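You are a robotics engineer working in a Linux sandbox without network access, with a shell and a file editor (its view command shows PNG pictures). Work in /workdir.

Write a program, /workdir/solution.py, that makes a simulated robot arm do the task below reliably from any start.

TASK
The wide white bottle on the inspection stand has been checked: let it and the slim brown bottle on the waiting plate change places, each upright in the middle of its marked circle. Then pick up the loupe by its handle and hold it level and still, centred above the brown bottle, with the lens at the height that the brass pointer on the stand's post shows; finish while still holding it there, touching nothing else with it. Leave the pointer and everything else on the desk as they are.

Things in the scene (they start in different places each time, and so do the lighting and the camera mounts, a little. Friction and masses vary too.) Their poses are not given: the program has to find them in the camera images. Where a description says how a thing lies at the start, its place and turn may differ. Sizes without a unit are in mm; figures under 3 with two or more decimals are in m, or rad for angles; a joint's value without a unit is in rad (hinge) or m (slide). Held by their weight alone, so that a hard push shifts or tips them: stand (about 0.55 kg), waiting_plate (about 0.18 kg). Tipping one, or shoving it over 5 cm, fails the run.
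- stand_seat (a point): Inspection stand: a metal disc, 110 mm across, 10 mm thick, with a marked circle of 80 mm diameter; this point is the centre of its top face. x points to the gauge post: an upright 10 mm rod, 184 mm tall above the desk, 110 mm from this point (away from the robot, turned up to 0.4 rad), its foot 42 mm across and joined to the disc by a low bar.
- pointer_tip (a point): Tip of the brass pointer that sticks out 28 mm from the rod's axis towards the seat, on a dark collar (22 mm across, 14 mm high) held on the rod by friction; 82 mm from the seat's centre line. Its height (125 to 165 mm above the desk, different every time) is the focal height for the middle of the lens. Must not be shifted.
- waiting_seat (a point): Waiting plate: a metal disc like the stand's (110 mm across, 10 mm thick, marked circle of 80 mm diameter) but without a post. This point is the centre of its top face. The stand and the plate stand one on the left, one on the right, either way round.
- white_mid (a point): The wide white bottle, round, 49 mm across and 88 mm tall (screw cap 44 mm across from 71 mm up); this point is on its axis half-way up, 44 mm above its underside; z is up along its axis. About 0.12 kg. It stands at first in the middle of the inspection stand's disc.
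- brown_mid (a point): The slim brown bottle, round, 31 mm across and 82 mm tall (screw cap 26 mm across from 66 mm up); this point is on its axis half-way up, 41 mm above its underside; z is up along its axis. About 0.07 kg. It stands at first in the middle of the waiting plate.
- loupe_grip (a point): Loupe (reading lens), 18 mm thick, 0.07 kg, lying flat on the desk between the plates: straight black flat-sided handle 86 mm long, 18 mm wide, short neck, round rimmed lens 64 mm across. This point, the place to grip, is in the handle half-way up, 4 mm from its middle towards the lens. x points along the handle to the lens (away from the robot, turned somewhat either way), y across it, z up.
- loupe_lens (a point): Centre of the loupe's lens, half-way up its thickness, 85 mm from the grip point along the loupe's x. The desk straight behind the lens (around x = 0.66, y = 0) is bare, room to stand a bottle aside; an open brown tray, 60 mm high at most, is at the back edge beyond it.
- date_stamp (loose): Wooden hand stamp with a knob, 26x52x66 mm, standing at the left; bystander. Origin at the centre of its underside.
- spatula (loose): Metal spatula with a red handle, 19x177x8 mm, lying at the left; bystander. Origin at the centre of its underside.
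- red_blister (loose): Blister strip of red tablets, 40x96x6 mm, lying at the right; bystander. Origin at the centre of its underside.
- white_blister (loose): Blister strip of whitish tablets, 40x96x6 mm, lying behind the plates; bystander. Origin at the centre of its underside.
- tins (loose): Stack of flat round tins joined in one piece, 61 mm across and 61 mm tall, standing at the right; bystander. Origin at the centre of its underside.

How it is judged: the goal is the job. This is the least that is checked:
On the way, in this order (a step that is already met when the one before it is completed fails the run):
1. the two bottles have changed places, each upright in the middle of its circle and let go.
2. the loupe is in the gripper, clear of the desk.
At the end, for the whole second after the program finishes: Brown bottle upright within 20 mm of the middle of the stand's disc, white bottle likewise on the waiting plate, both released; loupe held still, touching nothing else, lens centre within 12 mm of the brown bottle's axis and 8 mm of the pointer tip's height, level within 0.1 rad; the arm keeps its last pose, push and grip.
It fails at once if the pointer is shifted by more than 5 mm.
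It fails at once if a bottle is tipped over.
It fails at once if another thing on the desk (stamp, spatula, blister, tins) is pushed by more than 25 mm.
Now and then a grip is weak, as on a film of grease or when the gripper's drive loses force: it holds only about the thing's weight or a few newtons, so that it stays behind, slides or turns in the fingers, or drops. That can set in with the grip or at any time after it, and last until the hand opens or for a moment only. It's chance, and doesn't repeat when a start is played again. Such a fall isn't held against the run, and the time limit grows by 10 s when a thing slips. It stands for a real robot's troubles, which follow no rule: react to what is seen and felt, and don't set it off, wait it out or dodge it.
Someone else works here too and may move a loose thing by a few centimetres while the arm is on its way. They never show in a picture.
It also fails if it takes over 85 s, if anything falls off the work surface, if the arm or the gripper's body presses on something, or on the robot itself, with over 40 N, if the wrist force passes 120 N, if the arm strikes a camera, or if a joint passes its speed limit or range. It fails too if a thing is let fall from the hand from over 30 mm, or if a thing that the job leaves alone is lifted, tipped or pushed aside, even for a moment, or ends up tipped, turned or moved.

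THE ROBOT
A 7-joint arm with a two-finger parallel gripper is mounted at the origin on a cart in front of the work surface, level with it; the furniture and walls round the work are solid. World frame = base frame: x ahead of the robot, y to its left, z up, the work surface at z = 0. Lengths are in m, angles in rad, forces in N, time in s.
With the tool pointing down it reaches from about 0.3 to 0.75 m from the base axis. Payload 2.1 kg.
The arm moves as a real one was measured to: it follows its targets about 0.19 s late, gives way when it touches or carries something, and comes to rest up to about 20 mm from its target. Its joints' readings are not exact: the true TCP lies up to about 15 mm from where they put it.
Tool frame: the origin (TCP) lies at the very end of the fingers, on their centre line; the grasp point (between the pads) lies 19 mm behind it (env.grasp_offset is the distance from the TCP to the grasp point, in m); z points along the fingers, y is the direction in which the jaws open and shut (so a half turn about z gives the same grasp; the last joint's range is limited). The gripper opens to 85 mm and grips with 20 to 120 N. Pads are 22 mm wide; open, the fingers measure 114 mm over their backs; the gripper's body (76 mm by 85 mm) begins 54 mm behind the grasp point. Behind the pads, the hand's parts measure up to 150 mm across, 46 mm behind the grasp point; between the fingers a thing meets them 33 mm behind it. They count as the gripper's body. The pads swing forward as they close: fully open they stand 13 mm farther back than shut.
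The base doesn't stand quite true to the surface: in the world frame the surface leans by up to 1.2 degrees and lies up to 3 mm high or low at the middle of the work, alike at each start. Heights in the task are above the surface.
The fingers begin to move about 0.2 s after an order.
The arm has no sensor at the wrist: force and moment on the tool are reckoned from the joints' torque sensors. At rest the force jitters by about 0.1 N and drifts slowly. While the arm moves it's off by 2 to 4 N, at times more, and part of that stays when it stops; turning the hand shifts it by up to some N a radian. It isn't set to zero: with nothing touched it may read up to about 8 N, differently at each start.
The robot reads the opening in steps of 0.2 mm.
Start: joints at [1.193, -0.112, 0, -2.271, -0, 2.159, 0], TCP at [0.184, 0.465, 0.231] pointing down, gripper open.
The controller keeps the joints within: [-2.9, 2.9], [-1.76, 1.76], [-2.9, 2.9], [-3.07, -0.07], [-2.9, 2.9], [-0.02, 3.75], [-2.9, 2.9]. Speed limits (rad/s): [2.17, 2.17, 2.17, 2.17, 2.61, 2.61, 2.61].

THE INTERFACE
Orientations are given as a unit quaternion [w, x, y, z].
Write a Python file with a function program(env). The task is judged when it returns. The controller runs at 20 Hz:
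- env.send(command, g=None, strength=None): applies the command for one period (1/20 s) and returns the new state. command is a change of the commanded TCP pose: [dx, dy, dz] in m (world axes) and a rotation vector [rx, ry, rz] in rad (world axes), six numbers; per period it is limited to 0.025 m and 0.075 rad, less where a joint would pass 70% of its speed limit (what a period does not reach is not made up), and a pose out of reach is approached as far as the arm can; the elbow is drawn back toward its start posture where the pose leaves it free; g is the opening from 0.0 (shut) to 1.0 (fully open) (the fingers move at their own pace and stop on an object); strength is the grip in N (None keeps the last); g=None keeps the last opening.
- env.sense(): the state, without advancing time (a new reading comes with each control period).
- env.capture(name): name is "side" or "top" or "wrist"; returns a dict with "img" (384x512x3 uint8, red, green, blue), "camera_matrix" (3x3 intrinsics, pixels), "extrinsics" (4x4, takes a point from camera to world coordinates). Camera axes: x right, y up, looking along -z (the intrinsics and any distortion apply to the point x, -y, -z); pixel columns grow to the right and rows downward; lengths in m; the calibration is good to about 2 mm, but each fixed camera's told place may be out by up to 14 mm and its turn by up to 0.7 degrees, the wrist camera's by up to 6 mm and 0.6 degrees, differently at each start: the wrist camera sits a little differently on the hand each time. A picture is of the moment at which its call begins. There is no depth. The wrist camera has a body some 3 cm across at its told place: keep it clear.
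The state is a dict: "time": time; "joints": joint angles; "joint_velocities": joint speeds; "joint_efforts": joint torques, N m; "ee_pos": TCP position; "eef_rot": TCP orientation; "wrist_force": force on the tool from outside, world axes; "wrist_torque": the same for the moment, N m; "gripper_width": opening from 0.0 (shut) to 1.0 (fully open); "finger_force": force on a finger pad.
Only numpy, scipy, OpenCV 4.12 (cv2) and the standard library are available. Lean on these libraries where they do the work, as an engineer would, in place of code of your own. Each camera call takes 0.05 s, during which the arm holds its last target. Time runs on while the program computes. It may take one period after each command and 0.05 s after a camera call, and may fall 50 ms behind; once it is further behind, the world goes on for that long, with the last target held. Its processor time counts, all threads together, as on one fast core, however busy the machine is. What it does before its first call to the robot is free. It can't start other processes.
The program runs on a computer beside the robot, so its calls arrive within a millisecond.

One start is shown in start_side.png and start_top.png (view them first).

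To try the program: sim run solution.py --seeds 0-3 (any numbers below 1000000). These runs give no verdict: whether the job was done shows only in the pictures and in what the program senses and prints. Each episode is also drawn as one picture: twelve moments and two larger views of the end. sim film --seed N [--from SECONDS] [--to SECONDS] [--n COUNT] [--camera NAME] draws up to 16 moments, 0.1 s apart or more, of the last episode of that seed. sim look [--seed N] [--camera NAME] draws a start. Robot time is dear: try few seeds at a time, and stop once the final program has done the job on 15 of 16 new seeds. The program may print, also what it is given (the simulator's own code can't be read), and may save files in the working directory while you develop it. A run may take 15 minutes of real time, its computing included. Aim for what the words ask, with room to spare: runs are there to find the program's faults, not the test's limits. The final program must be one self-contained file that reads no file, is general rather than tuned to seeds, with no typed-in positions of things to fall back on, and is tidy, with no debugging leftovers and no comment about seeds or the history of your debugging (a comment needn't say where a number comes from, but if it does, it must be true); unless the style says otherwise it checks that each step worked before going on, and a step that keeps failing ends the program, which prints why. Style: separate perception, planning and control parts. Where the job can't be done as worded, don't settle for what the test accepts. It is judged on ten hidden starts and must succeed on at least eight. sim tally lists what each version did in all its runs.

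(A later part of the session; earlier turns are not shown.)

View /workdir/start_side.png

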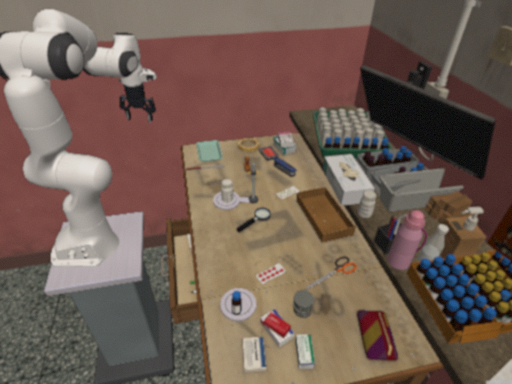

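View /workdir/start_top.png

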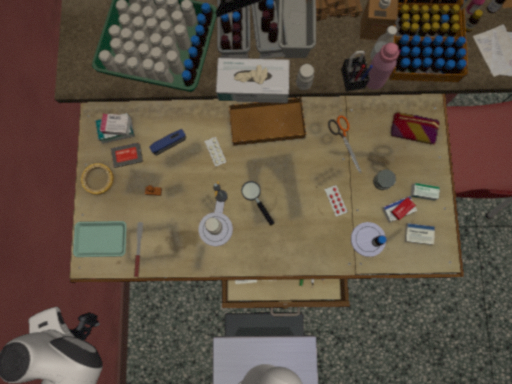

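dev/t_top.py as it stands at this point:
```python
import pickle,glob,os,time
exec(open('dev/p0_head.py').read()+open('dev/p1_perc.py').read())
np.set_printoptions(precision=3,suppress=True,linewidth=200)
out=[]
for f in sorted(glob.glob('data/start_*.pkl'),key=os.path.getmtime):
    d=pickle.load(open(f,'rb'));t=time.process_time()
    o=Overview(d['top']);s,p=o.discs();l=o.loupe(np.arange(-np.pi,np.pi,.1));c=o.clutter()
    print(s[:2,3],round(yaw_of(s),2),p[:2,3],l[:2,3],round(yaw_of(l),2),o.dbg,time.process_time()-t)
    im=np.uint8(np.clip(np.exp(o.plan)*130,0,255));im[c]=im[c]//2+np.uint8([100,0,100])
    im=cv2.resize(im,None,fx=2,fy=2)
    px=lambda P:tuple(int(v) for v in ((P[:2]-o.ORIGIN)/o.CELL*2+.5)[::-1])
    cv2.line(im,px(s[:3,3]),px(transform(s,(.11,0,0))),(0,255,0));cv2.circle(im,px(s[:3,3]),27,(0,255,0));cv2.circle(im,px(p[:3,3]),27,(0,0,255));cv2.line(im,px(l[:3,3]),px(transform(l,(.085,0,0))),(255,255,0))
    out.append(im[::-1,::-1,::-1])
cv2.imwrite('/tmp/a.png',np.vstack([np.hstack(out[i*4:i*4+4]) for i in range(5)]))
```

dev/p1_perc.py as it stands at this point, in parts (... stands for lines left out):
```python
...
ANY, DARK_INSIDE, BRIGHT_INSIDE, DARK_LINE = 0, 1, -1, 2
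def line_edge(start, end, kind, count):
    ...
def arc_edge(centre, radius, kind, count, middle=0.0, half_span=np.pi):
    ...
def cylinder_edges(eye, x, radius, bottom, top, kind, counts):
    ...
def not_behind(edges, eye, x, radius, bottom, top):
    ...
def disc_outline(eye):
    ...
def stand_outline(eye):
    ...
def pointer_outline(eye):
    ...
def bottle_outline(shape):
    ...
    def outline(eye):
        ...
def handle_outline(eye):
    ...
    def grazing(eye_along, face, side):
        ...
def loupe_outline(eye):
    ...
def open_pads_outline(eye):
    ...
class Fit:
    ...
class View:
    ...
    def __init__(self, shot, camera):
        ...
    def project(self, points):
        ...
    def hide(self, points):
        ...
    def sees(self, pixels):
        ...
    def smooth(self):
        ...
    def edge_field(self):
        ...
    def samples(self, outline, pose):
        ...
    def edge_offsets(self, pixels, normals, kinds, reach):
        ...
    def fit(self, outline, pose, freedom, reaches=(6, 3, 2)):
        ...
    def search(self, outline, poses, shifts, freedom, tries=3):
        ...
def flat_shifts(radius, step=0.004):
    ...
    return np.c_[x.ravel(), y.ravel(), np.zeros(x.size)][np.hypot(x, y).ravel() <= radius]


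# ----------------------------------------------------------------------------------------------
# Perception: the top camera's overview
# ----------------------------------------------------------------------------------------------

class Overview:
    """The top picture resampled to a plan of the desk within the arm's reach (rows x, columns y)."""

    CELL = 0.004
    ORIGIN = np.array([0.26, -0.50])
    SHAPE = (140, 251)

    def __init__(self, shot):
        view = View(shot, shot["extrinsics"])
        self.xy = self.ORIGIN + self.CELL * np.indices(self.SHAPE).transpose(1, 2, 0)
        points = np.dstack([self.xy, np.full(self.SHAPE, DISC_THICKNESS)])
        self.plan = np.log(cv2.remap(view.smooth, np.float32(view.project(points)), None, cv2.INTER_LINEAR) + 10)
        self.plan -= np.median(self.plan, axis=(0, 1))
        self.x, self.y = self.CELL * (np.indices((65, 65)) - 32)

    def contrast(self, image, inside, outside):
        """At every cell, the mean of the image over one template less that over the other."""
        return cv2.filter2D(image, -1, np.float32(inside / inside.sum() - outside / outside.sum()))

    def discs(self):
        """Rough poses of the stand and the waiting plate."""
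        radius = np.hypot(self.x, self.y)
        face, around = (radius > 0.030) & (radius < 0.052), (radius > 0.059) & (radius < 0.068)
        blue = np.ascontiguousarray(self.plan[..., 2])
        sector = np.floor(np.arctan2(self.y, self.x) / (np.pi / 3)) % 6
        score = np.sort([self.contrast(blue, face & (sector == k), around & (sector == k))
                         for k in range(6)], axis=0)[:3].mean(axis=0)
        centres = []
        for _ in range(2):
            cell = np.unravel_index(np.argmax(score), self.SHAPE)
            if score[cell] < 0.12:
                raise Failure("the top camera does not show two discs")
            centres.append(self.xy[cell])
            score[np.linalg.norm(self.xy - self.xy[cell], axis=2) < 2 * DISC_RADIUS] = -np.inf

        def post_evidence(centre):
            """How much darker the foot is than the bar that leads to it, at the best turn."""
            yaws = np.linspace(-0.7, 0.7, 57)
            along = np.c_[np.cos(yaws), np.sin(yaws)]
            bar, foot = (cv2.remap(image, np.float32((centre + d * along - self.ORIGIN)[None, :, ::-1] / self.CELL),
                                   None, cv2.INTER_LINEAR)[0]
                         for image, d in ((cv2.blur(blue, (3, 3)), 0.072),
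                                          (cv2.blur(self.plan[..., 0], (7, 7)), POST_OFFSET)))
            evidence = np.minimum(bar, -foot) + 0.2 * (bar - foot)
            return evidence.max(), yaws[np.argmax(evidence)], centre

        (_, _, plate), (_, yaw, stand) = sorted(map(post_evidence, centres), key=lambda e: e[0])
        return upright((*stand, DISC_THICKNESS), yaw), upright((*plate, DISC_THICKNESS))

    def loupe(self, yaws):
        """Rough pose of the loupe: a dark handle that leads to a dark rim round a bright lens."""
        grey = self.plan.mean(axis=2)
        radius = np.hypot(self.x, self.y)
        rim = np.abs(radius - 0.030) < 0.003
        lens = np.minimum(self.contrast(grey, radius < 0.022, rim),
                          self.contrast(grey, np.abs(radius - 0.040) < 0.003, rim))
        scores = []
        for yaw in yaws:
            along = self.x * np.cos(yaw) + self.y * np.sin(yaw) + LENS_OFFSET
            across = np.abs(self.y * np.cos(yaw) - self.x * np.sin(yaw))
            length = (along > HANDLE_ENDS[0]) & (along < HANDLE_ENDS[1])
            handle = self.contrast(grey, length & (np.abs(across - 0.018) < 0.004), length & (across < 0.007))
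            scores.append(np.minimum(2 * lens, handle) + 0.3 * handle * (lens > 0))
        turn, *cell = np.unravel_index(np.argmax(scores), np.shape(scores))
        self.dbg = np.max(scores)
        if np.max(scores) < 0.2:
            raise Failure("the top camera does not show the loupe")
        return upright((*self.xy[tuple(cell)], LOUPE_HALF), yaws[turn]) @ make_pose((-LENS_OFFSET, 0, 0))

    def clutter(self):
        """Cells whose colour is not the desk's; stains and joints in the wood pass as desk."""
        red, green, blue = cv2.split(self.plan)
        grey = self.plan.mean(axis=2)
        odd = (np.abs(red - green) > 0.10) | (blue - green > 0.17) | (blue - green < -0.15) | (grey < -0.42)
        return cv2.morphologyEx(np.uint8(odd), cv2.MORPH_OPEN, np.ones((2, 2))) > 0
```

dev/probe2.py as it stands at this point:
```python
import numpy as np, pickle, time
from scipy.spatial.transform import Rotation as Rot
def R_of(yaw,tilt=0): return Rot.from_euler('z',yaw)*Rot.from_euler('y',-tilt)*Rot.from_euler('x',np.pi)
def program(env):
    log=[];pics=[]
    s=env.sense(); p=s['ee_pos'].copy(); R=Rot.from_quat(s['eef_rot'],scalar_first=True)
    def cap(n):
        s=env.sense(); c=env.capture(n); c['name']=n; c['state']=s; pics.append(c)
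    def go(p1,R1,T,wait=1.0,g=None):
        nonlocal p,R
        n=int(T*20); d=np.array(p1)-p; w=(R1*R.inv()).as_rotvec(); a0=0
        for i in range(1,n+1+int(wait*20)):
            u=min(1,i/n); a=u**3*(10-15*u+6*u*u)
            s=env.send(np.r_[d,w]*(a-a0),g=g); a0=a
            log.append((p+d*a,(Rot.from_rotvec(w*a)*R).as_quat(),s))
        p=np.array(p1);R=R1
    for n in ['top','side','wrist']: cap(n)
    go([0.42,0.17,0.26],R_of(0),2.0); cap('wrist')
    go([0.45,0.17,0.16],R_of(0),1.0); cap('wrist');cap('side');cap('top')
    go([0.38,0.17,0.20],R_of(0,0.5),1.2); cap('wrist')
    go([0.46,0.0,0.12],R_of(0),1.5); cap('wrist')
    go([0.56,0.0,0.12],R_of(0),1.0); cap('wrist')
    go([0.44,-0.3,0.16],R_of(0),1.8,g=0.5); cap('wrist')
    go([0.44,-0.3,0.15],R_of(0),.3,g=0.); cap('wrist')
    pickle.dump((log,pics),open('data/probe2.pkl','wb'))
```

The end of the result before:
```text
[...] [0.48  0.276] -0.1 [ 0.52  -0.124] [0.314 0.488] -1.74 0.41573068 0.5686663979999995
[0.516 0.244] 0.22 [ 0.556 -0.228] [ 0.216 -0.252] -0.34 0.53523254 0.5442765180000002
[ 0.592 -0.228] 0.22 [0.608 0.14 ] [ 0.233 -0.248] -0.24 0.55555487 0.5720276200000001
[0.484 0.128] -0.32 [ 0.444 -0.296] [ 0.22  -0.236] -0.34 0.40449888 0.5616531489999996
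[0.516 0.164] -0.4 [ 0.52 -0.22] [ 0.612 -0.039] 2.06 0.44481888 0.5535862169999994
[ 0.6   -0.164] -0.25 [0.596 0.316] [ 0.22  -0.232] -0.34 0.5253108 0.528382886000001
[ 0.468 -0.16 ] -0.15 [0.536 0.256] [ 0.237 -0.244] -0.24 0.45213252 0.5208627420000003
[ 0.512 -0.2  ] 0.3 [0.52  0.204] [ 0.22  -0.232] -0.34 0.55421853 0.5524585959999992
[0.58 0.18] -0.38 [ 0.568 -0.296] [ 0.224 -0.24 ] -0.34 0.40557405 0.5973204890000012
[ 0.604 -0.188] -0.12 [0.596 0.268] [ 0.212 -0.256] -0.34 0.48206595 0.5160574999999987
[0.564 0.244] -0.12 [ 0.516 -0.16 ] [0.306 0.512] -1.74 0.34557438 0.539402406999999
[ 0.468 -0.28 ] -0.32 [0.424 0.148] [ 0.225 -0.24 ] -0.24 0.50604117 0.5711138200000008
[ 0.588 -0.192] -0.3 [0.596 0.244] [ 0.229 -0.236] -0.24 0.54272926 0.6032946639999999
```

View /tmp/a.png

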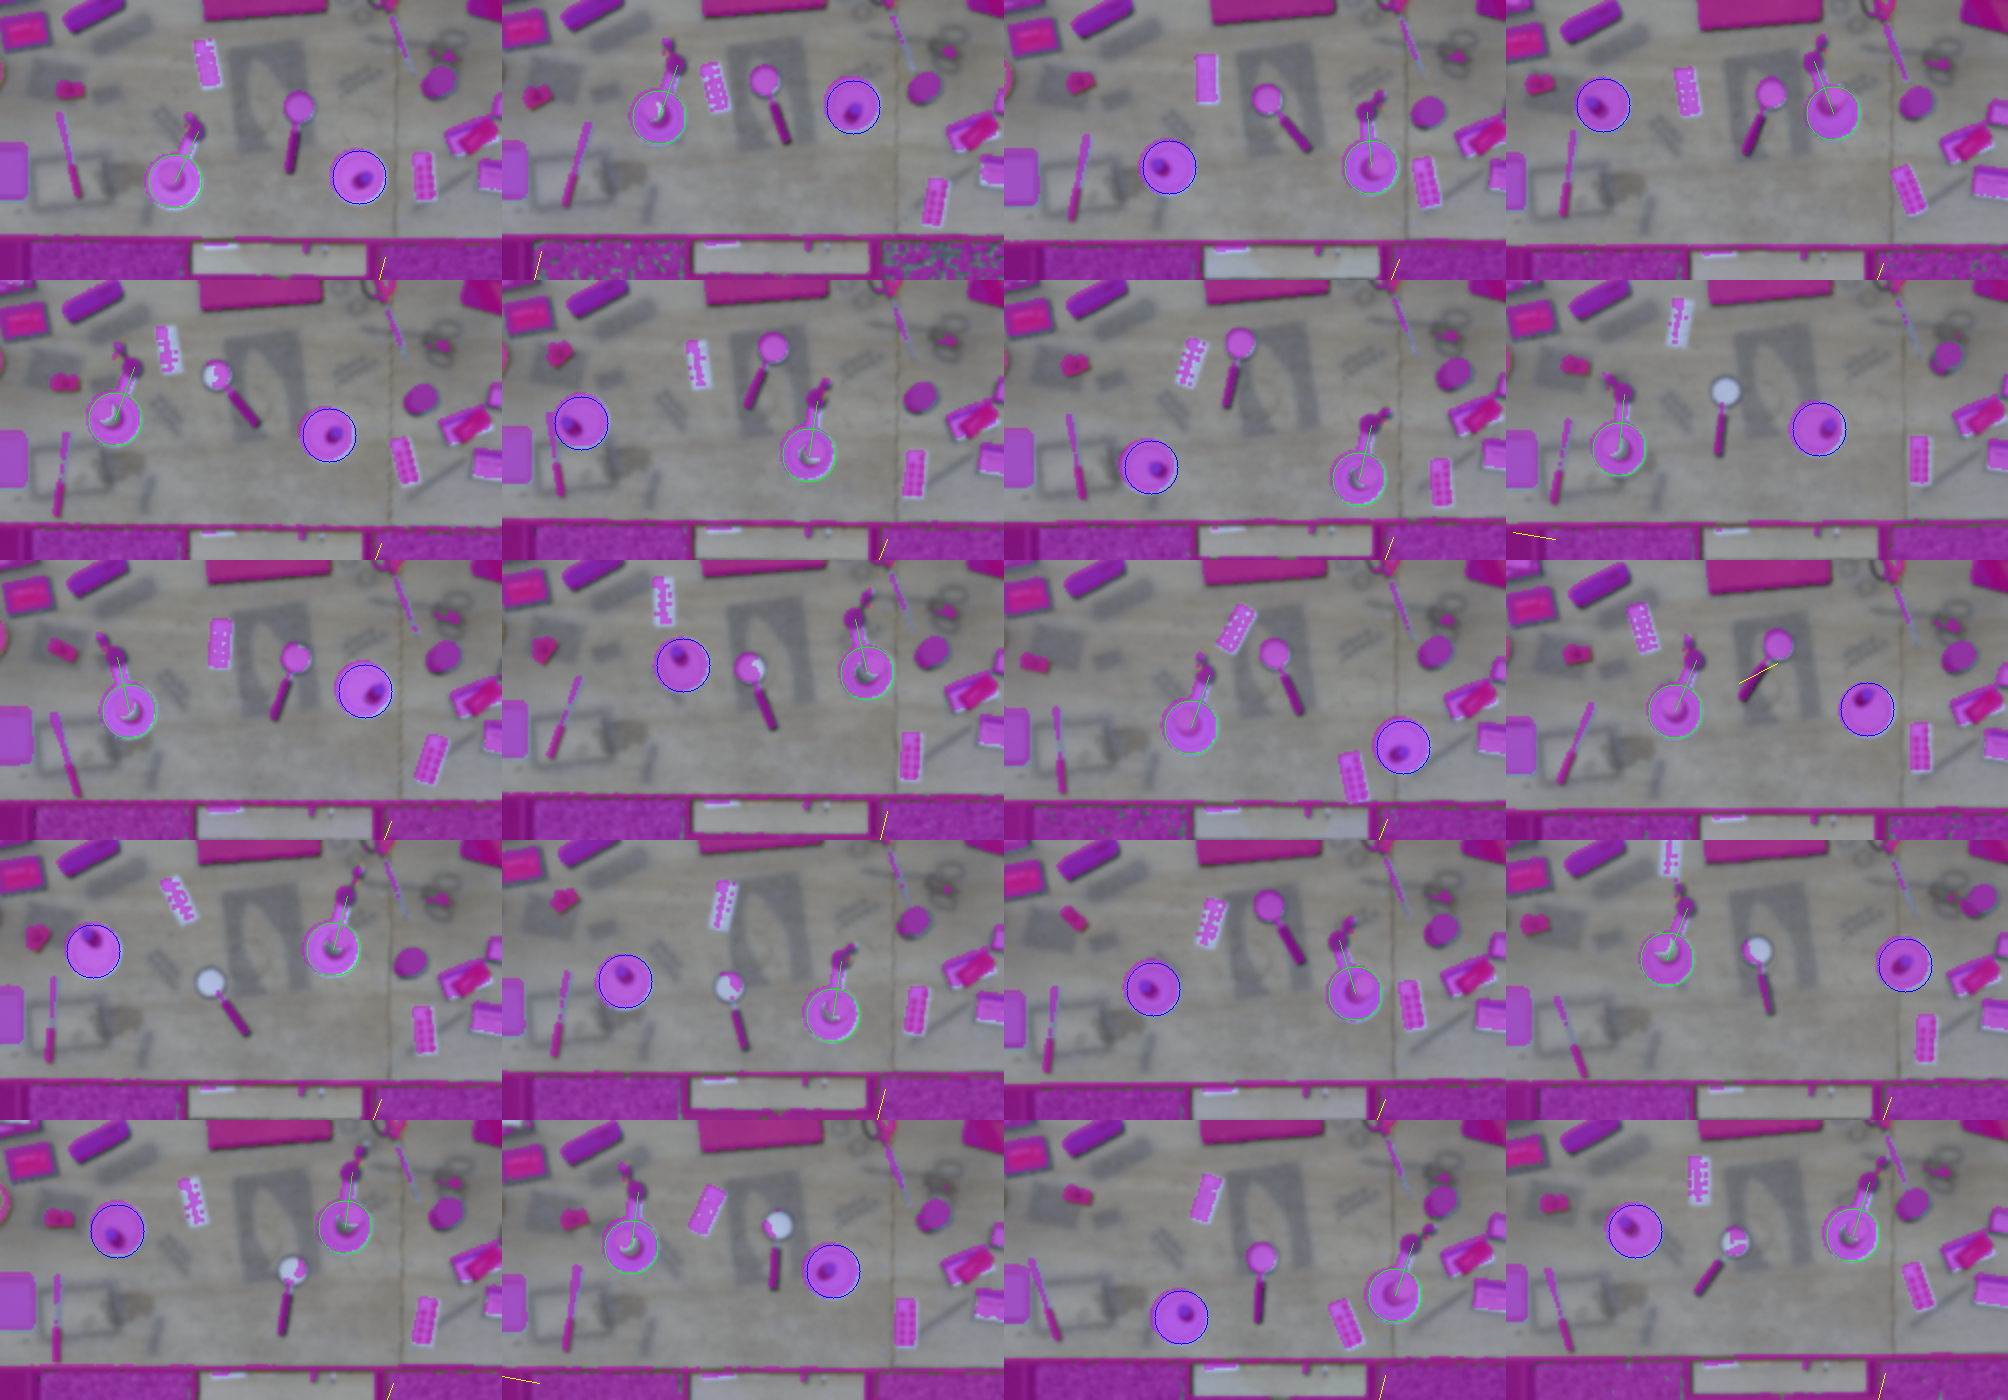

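```bash
cd /workdir; python3 - <<'E'
s=open('dev/p1_perc.py').read()
i=s.index('class Overview:')
s=s[:i]+'''class Overview:
    """The top picture resampled to a plan of the desk within the arm's reach (rows x, columns y)."""

    CELL = 0.004
    ORIGIN = np.array([0.26, -0.50])
    SHAPE = (140, 251)

    def __init__(self, shot):
        view = View(shot, shot["extrinsics"])
        self.xy = self.ORIGIN + self.CELL * np.indices(self.SHAPE).transpose(1, 2, 0)
        pixels = view.project(np.dstack([self.xy, np.full(self.SHAPE, DISC_THICKNESS)]))
        plan = np.log(cv2.remap(np.float32(view.image), np.float32(pixels), None, cv2.INTER_LINEAR) + 10)
        self.plan = plan - np.median(plan, axis=(0, 1))
        self.red, self.green, self.blue = cv2.split(self.plan)
        self.grey = self.plan.mean(axis=2)

    @classmethod
    def sample(cls, image, xy):
        """Values of a plan-sized image at a 2-D array of points."""
        cells = np.float32((xy - cls.ORIGIN)[..., ::-1] / cls.CELL)
        return cv2.remap(image, cells, None, cv2.INTER_LINEAR, borderMode=cv2.BORDER_REPLICATE)

    def round_contrast(self, image, bright, dark):
        """Per cell and sector, sorted: the mean over one band of radii less that over another."""
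        x, y = self.CELL * (np.indices((37, 37)) - 18)
        radius, sector = np.hypot(x, y), np.floor(np.arctan2(y, x) / (np.pi / 3)) % 6
        contrasts = []
        for k in range(6):
            plus, minus = ((radius > low) & (radius < high) & (sector == k) for low, high in (bright, dark))
            contrasts.append(cv2.filter2D(image, -1, np.float32(plus / plus.sum() - minus / minus.sum())))
        return np.sort(contrasts, axis=0)

    def peaks(self, score, count, apart):
        for _ in range(count):
            cell = np.unravel_index(np.argmax(score), self.SHAPE)
            yield score[cell], self.xy[cell]
            cv2.circle(score, (int(cell[1]), int(cell[0])), int(apart / self.CELL), -1e3, -1)

    def discs(self):
        """Rough poses of the stand and of the waiting plate."""
        score = self.round_contrast(self.blue, (0.030, 0.052), (0.059, 0.068))[:3].mean(axis=0)
        yaws = np.linspace(-0.7, 0.7, 57)
        along = np.c_[np.cos(yaws), np.sin(yaws)][None]
        found = []
        for strength, centre in self.peaks(score, 2, 2 * DISC_RADIUS):
            if strength < 0.12:
                raise Failure("the top camera does not show two discs")
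            bar = self.sample(cv2.blur(self.blue, (3, 3)), centre + 0.072 * along)[0]
            foot = self.sample(cv2.blur(self.red, (7, 7)), centre + POST_OFFSET * along)[0]
            post = np.minimum(bar, -foot) + 0.2 * (bar - foot)  # a bright bar leads to a dark foot
            found.append((post.max(), upright((*centre, DISC_THICKNESS), yaws[np.argmax(post)])))
            self.dbg.append((strength,post.max()))
        (_, plate), (_, stand) = sorted(found, key=lambda entry: entry[0])
        return stand, upright(plate[:3, 3])

    def loupe(self):
        """Rough pose of the loupe: a bright lens in a dark rim, with a dark handle leading to it."""
        lenses = self.round_contrast(self.grey, (0.008, 0.023), (0.027, 0.034))[:3].mean(axis=0)
        yaws = np.linspace(-np.pi, np.pi, 126)
        along, across = np.c_[np.cos(yaws), np.sin(yaws)][:, None], np.c_[-np.sin(yaws), np.cos(yaws)][:, None]
        stations = np.linspace(HANDLE_ENDS[0] + 0.006, HANDLE_ENDS[1] - 0.006, 12)[:, None] - LENS_OFFSET
        found = []
        for lens, centre in self.peaks(lenses, 10, LENS_RADIUS):
            left, middle, right = (self.sample(self.grey, centre + stations * along + side * across)
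                                   for side in (0.018, 0, -0.018))
            handle = np.sort(np.minimum(np.minimum(left, right), 0) - middle, axis=1)[:, :8].mean(axis=1)
            found.append((min(lens, handle.max()), upright((*centre, LOUPE_HALF), yaws[np.argmax(handle)])))
        strength, lens_pose = max(found, key=lambda entry: entry[0])
        self.dbg.append(sorted(f[0] for f in found)[-2:])
        if strength < 0.15:
            raise Failure("the top camera does not show the loupe")
        return lens_pose @ make_pose((-LENS_OFFSET, 0, 0))

    def bare_desk(self):
        """The largest patch that has the desk's colour; stains and joints in the wood pass as desk."""
        surroundings = cv2.medianBlur(np.uint8(np.clip(128 + 100 * self.grey, 0, 255)), 51) / 100 - 1.28
        blueness = self.blue - self.green
        odd = ((np.abs(self.red - self.green) > 0.10) | (blueness > 0.17) | (blueness < -0.15)
               | (self.grey < -0.42) | (self.grey > surroundings + 0.22))
        odd = cv2.morphologyEx(np.uint8(odd), cv2.MORPH_OPEN, np.ones((2, 2)))
        odd = cv2.morphologyEx(odd, cv2.MORPH_CLOSE, np.ones((5, 5)))
        _, labels, stats, _ = cv2.connectedComponentsWithStats(1 - odd, connectivity=4)
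        return labels == 1 + np.argmax(stats[1:, cv2.CC_STAT_AREA])


'''
open('dev/p1_perc.py','w').write(s)
E
sed -i 's/s,p=o.discs();l=o.loupe(np.arange(-np.pi,np.pi,.1));c=o.clutter()/o.dbg=[];s,p=o.discs();l=o.loupe();c=~o.bare_desk()/; s/,o.dbg,/,np.ravel(o.dbg),/' dev/t_top.py; python3 dev/t_top.py; sed -i '/self.dbg/d' dev/p1_perc.py
cat > dev/draw.py <<'E'
def draw(view,items,scale=2,crop=None):
    im=cv2.resize(cv2.convertScaleAbs(view.image[...,::-1],alpha=1.2),None,fx=scale,fy=scale,interpolation=cv2.INTER_CUBIC)
    for outline,pose in items:
        P,px,n,k=view.samples(outline,pose); seen=view.sees(px); off=view.edge_offsets(px,n,k,2)
        for p,s,o in zip(px,seen,off):
            if np.abs(p).max()<2000: cv2.circle(im,tuple(np.int32(np.round((p+.5)*scale-.5)).tolist()),1,(255,0,0) if not s else (0,255,0) if abs(o)<1 else (0,0,255),-1)
    return im
E
cat > dev/t_w.py <<'E'
import pickle,glob,os,time
exec(open('dev/p0_head.py').read()+open('dev/p1_perc.py').read()+open('dev/draw.py').read())
np.set_printoptions(precision=4,suppress=True,linewidth=200)
log,pics=pickle.load(open('data/probe2.pkl','rb'))
o=Overview(pics[0]);S,P=o.discs();L=o.loupe()
out=[]
for i in [3,4,7,9,10]:
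    c=pics[i];v=View(c,c['extrinsics']);s=c['state'];T=np.eye(4);T[:3,:3]=Rotation.from_quat(s['eef_rot'],scalar_first=True).as_matrix();T[:3,3]=s['ee_pos']
    it=[];t=time.process_time()
    def rep(n,ol,f): it.append((ol,f.pose));print(i,n,f.pose[:3,3],Rotation.from_matrix(f.pose[:3,:3]).as_rotvec(),round(f.quality,2),round(time.process_time()-t,3)); return f.pose
    if i<10:
        f=v.fit(open_pads_outline,T,[.005,.005,.005,0,0,0],(16,10,6,3,2));it.append((open_pads_outline,f.pose));print('pads',(np.linalg.inv(T)@f.pose)[:3,3],f.quality)
    if i in(3,4,7):
        d=rep('disc',disc_outline,v.search(disc_outline,[S],flat_shifts(.05),[.02,.02,.01,0,0,0]))
        st=rep('stand',stand_outline,v.search(stand_outline,[d@upright((0,0,0),a) for a in np.arange(-.2,.2,.02)],np.zeros((1,3)),[.005,.005,.005,.02,.02,.1],1))
        rep('white',bottle_outline(WHITE),v.search(bottle_outline(WHITE),[d],flat_shifts(.05,.003),[.02,.02,.01,0,0,0]))
        f=v.search(pointer_outline,[st@make_pose((.11,0,0))],np.arange(.105,.165,.001)[:,None]*st[:3,2],[.001,.001,.01,0,0,0]);rep('ptr',pointer_outline,f);print((np.linalg.inv(st)@f.pose)[:3,3])
    if i in(3,7,9):
        rep('loupe',loupe_outline,v.search(loupe_outline,[L@upright((0,0,0),a) for a in np.arange(-.3,.31,.1)],flat_shifts(.05),[.02,.02,.01,0,0,.1]))
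    if i==10:
        d=rep('disc',disc_outline,v.search(disc_outline,[P],flat_shifts(.05),[.02,.02,.01,0,0,0]))
        rep('brown',bottle_outline(BROWN),v.search(bottle_outline(BROWN),[d],flat_shifts(.05,.003),[.02,.02,.01,0,0,0]))
    out.append(draw(v,it))
cv2.imwrite('/tmp/b.png',np.vstack([np.hstack([out[0],out[2]]),np.hstack([out[3],out[4]])]))
E
python3 dev/t_w.py
```

View /tmp/a.png

View /tmp/b.png

```text
[0.456 0.152] -0.42 [ 0.464 -0.216] [ 0.516 -0.085] -0.18 [ 0.59  -0.051  0.479  0.911  0.108  0.385] 0.21741794800000003
[0.584 0.188] -0.32 [ 0.604 -0.2  ] [ 0.575 -0.055] 0.33 [ 0.413  0.874  0.402 -0.02   0.108  0.429] 0.23499347400000015
[ 0.484 -0.232] 0.07 [0.484 0.172] [ 0.55  -0.081] 0.68 [0.559 0.024 0.463 0.916 0.142 0.447] 0.19834584600000005
[ 0.592 -0.152] 0.35 [0.608 0.308] [0.551 0.003] -0.43 [0.464 0.098 0.341 0.789 0.107 0.467] 0.19264987599999994
[0.54  0.272] -0.35 [ 0.508 -0.156] [0.562 0.015] 0.68 [0.519 0.074 0.435 0.887 0.081 0.495] 0.19086637900000003
[ 0.468 -0.112] -0.12 [0.532 0.344] [ 0.603 -0.009] -0.43 [0.412 0.847 0.347 0.06  0.168 0.527] 0.1980485980000002
[ 0.42  -0.208] -0.22 [0.444 0.208] [0.605 0.047] -0.23 [0.407 0.119 0.399 0.85  0.057 0.46 ] 0.18278084700000008
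[0.48  0.276] -0.1 [ 0.52  -0.124] [0.511 0.07 ] -0.08 [ 0.415 -0.002  0.366  0.808  0.117  0.408] 0.20345586699999973
[0.516 0.244] 0.22 [ 0.556 -0.228] [ 0.541 -0.061] -0.38 [0.568 0.073 0.542 1.05  0.076 0.493] 0.1850042919999999
[ 0.592 -0.228] 0.22 [0.608 0.14 ] [ 0.521 -0.027] 0.38 [ 0.443 -0.024  0.383  0.824  0.132  0.492] 0.1843699639999996
[0.484 0.128] -0.32 [ 0.444 -0.296] [ 0.551 -0.075] 0.43 [ 0.612 -0.044  0.437  0.723  0.103  0.417] 0.1871888450000001
[0.516 0.164] -0.4 [ 0.52 -0.22] [0.573 0.002] -0.58 [0.422 0.069 0.413 0.835 0.102 0.464] 0.19014750099999977
[ 0.6   -0.164] -0.25 [0.596 0.316] [0.463 0.03 ] 0.63 [0.554 0.067 0.486 1.004 0.065 0.46 ] 0.1823456189999999
[ 0.468 -0.16 ] -0.15 [0.536 0.256] [0.442 0.025] 0.28 [0.494 0.059 0.435 0.761 0.115 0.396] 0.18265108900000016
[ 0.512 -0.2  ] 0.3 [0.52  0.204] [ 0.611 -0.075] 0.53 [0.499 0.004 0.394 0.876 0.139 0.421] 0.1840443220000001
[0.58 0.18] -0.38 [ 0.572 -0.296] [ 0.513 -0.019] 0.23 [0.406 0.004 0.32  0.726 0.085 0.392] 0.18983944700000066
[ 0.604 -0.188] -0.12 [0.596 0.268] [ 0.432 -0.069] -0.18 [0.41  0.779 0.381 0.083 0.215 0.49 ] 0.17523380799999977
[0.564 0.244] -0.12 [ 0.516 -0.16 ] [ 0.523 -0.046] -0.08 [0.534 0.058 0.472 0.877 0.029 0.492] 0.18100377600000073
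[ 0.468 -0.28 ] -0.32 [0.424 0.148] [ 0.455 -0.01 ] -0.08 [0.565 0.069 0.426 0.895 0.088 0.479] 0.1903690840000003
[ 0.588 -0.192] -0.3 [0.596 0.244] [0.503 0.094] -0.63 [ 0.537 -0.031  0.427  0.939  0.099  0.43 ] 0.18171798100000025
pads [ 0.0044 -0.0006 -0.0036] 0.6166666666666667
3 disc [0.4652 0.1509 0.0174] [ 0.     0.    -0.425] 0.81 0.059
3 stand [0.4653 0.1509 0.0175] [ 0.0044 -0.0226 -0.3601] 0.81 0.087
3 white [0.4706 0.1519 0.0135] [ 0.     0.    -0.425] 0.81 0.119
3 ptr [0.5652 0.1121 0.1576] [ 0.0044 -0.0226 -0.3601] 0.85 0.141
[0.1101 0.     0.1378]
3 loupe [ 0.539  -0.088   0.0169] [ 0.      0.     -0.1384] 0.83 0.185
pads [ 0.0044 -0.0006 -0.0037] 0.55
4 disc [0.4632 0.1517 0.0166] [ 0.     0.    -0.425] 0.76 0.034
4 stand [0.4632 0.1517 0.0164] [ 0.0027 -0.0326 -0.3576] 0.8 0.054
4 white [0.4692 0.1528 0.0102] [ 0.     0.    -0.425] 0.77 0.083
4 ptr [0.5627 0.1135 0.1268] [ 0.0027 -0.0326 -0.3576] 0.0 0.086
[0.11  0.    0.107]
pads [ 0.0046 -0.0005 -0.0038] 0.6333333333333333
7 disc [0.4581 0.1566 0.0227] [ 0.     0.    -0.425] 0.78 0.05
7 stand [0.4593 0.1565 0.0216] [-0.0013 -0.0285 -0.3573] 0.8 0.08
7 white [0.4663 0.158  0.0195] [ 0.     0.    -0.425] 0.95 0.107
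7 ptr [0.5586 0.1189 0.1626] [-0.0013 -0.0285 -0.3573] 0.73 0.128
[ 0.1101 -0.      0.138 ]
7 loupe [ 0.5406 -0.0845  0.0207] [ 0.      0.     -0.1384] 0.84 0.162
pads [ 0.0044 -0.0006 -0.0038] 0.5833333333333334
9 loupe [ 0.5284 -0.093   0.0141] [ 0.      0.     -0.1195] 0.68 0.07
10 disc [ 0.4682 -0.2273  0.013 ] [0. 0. 0.] 0.82 0.039
10 brown [ 0.4582 -0.2258  0.0105] [0. 0. 0.] 0.77 0.066
```

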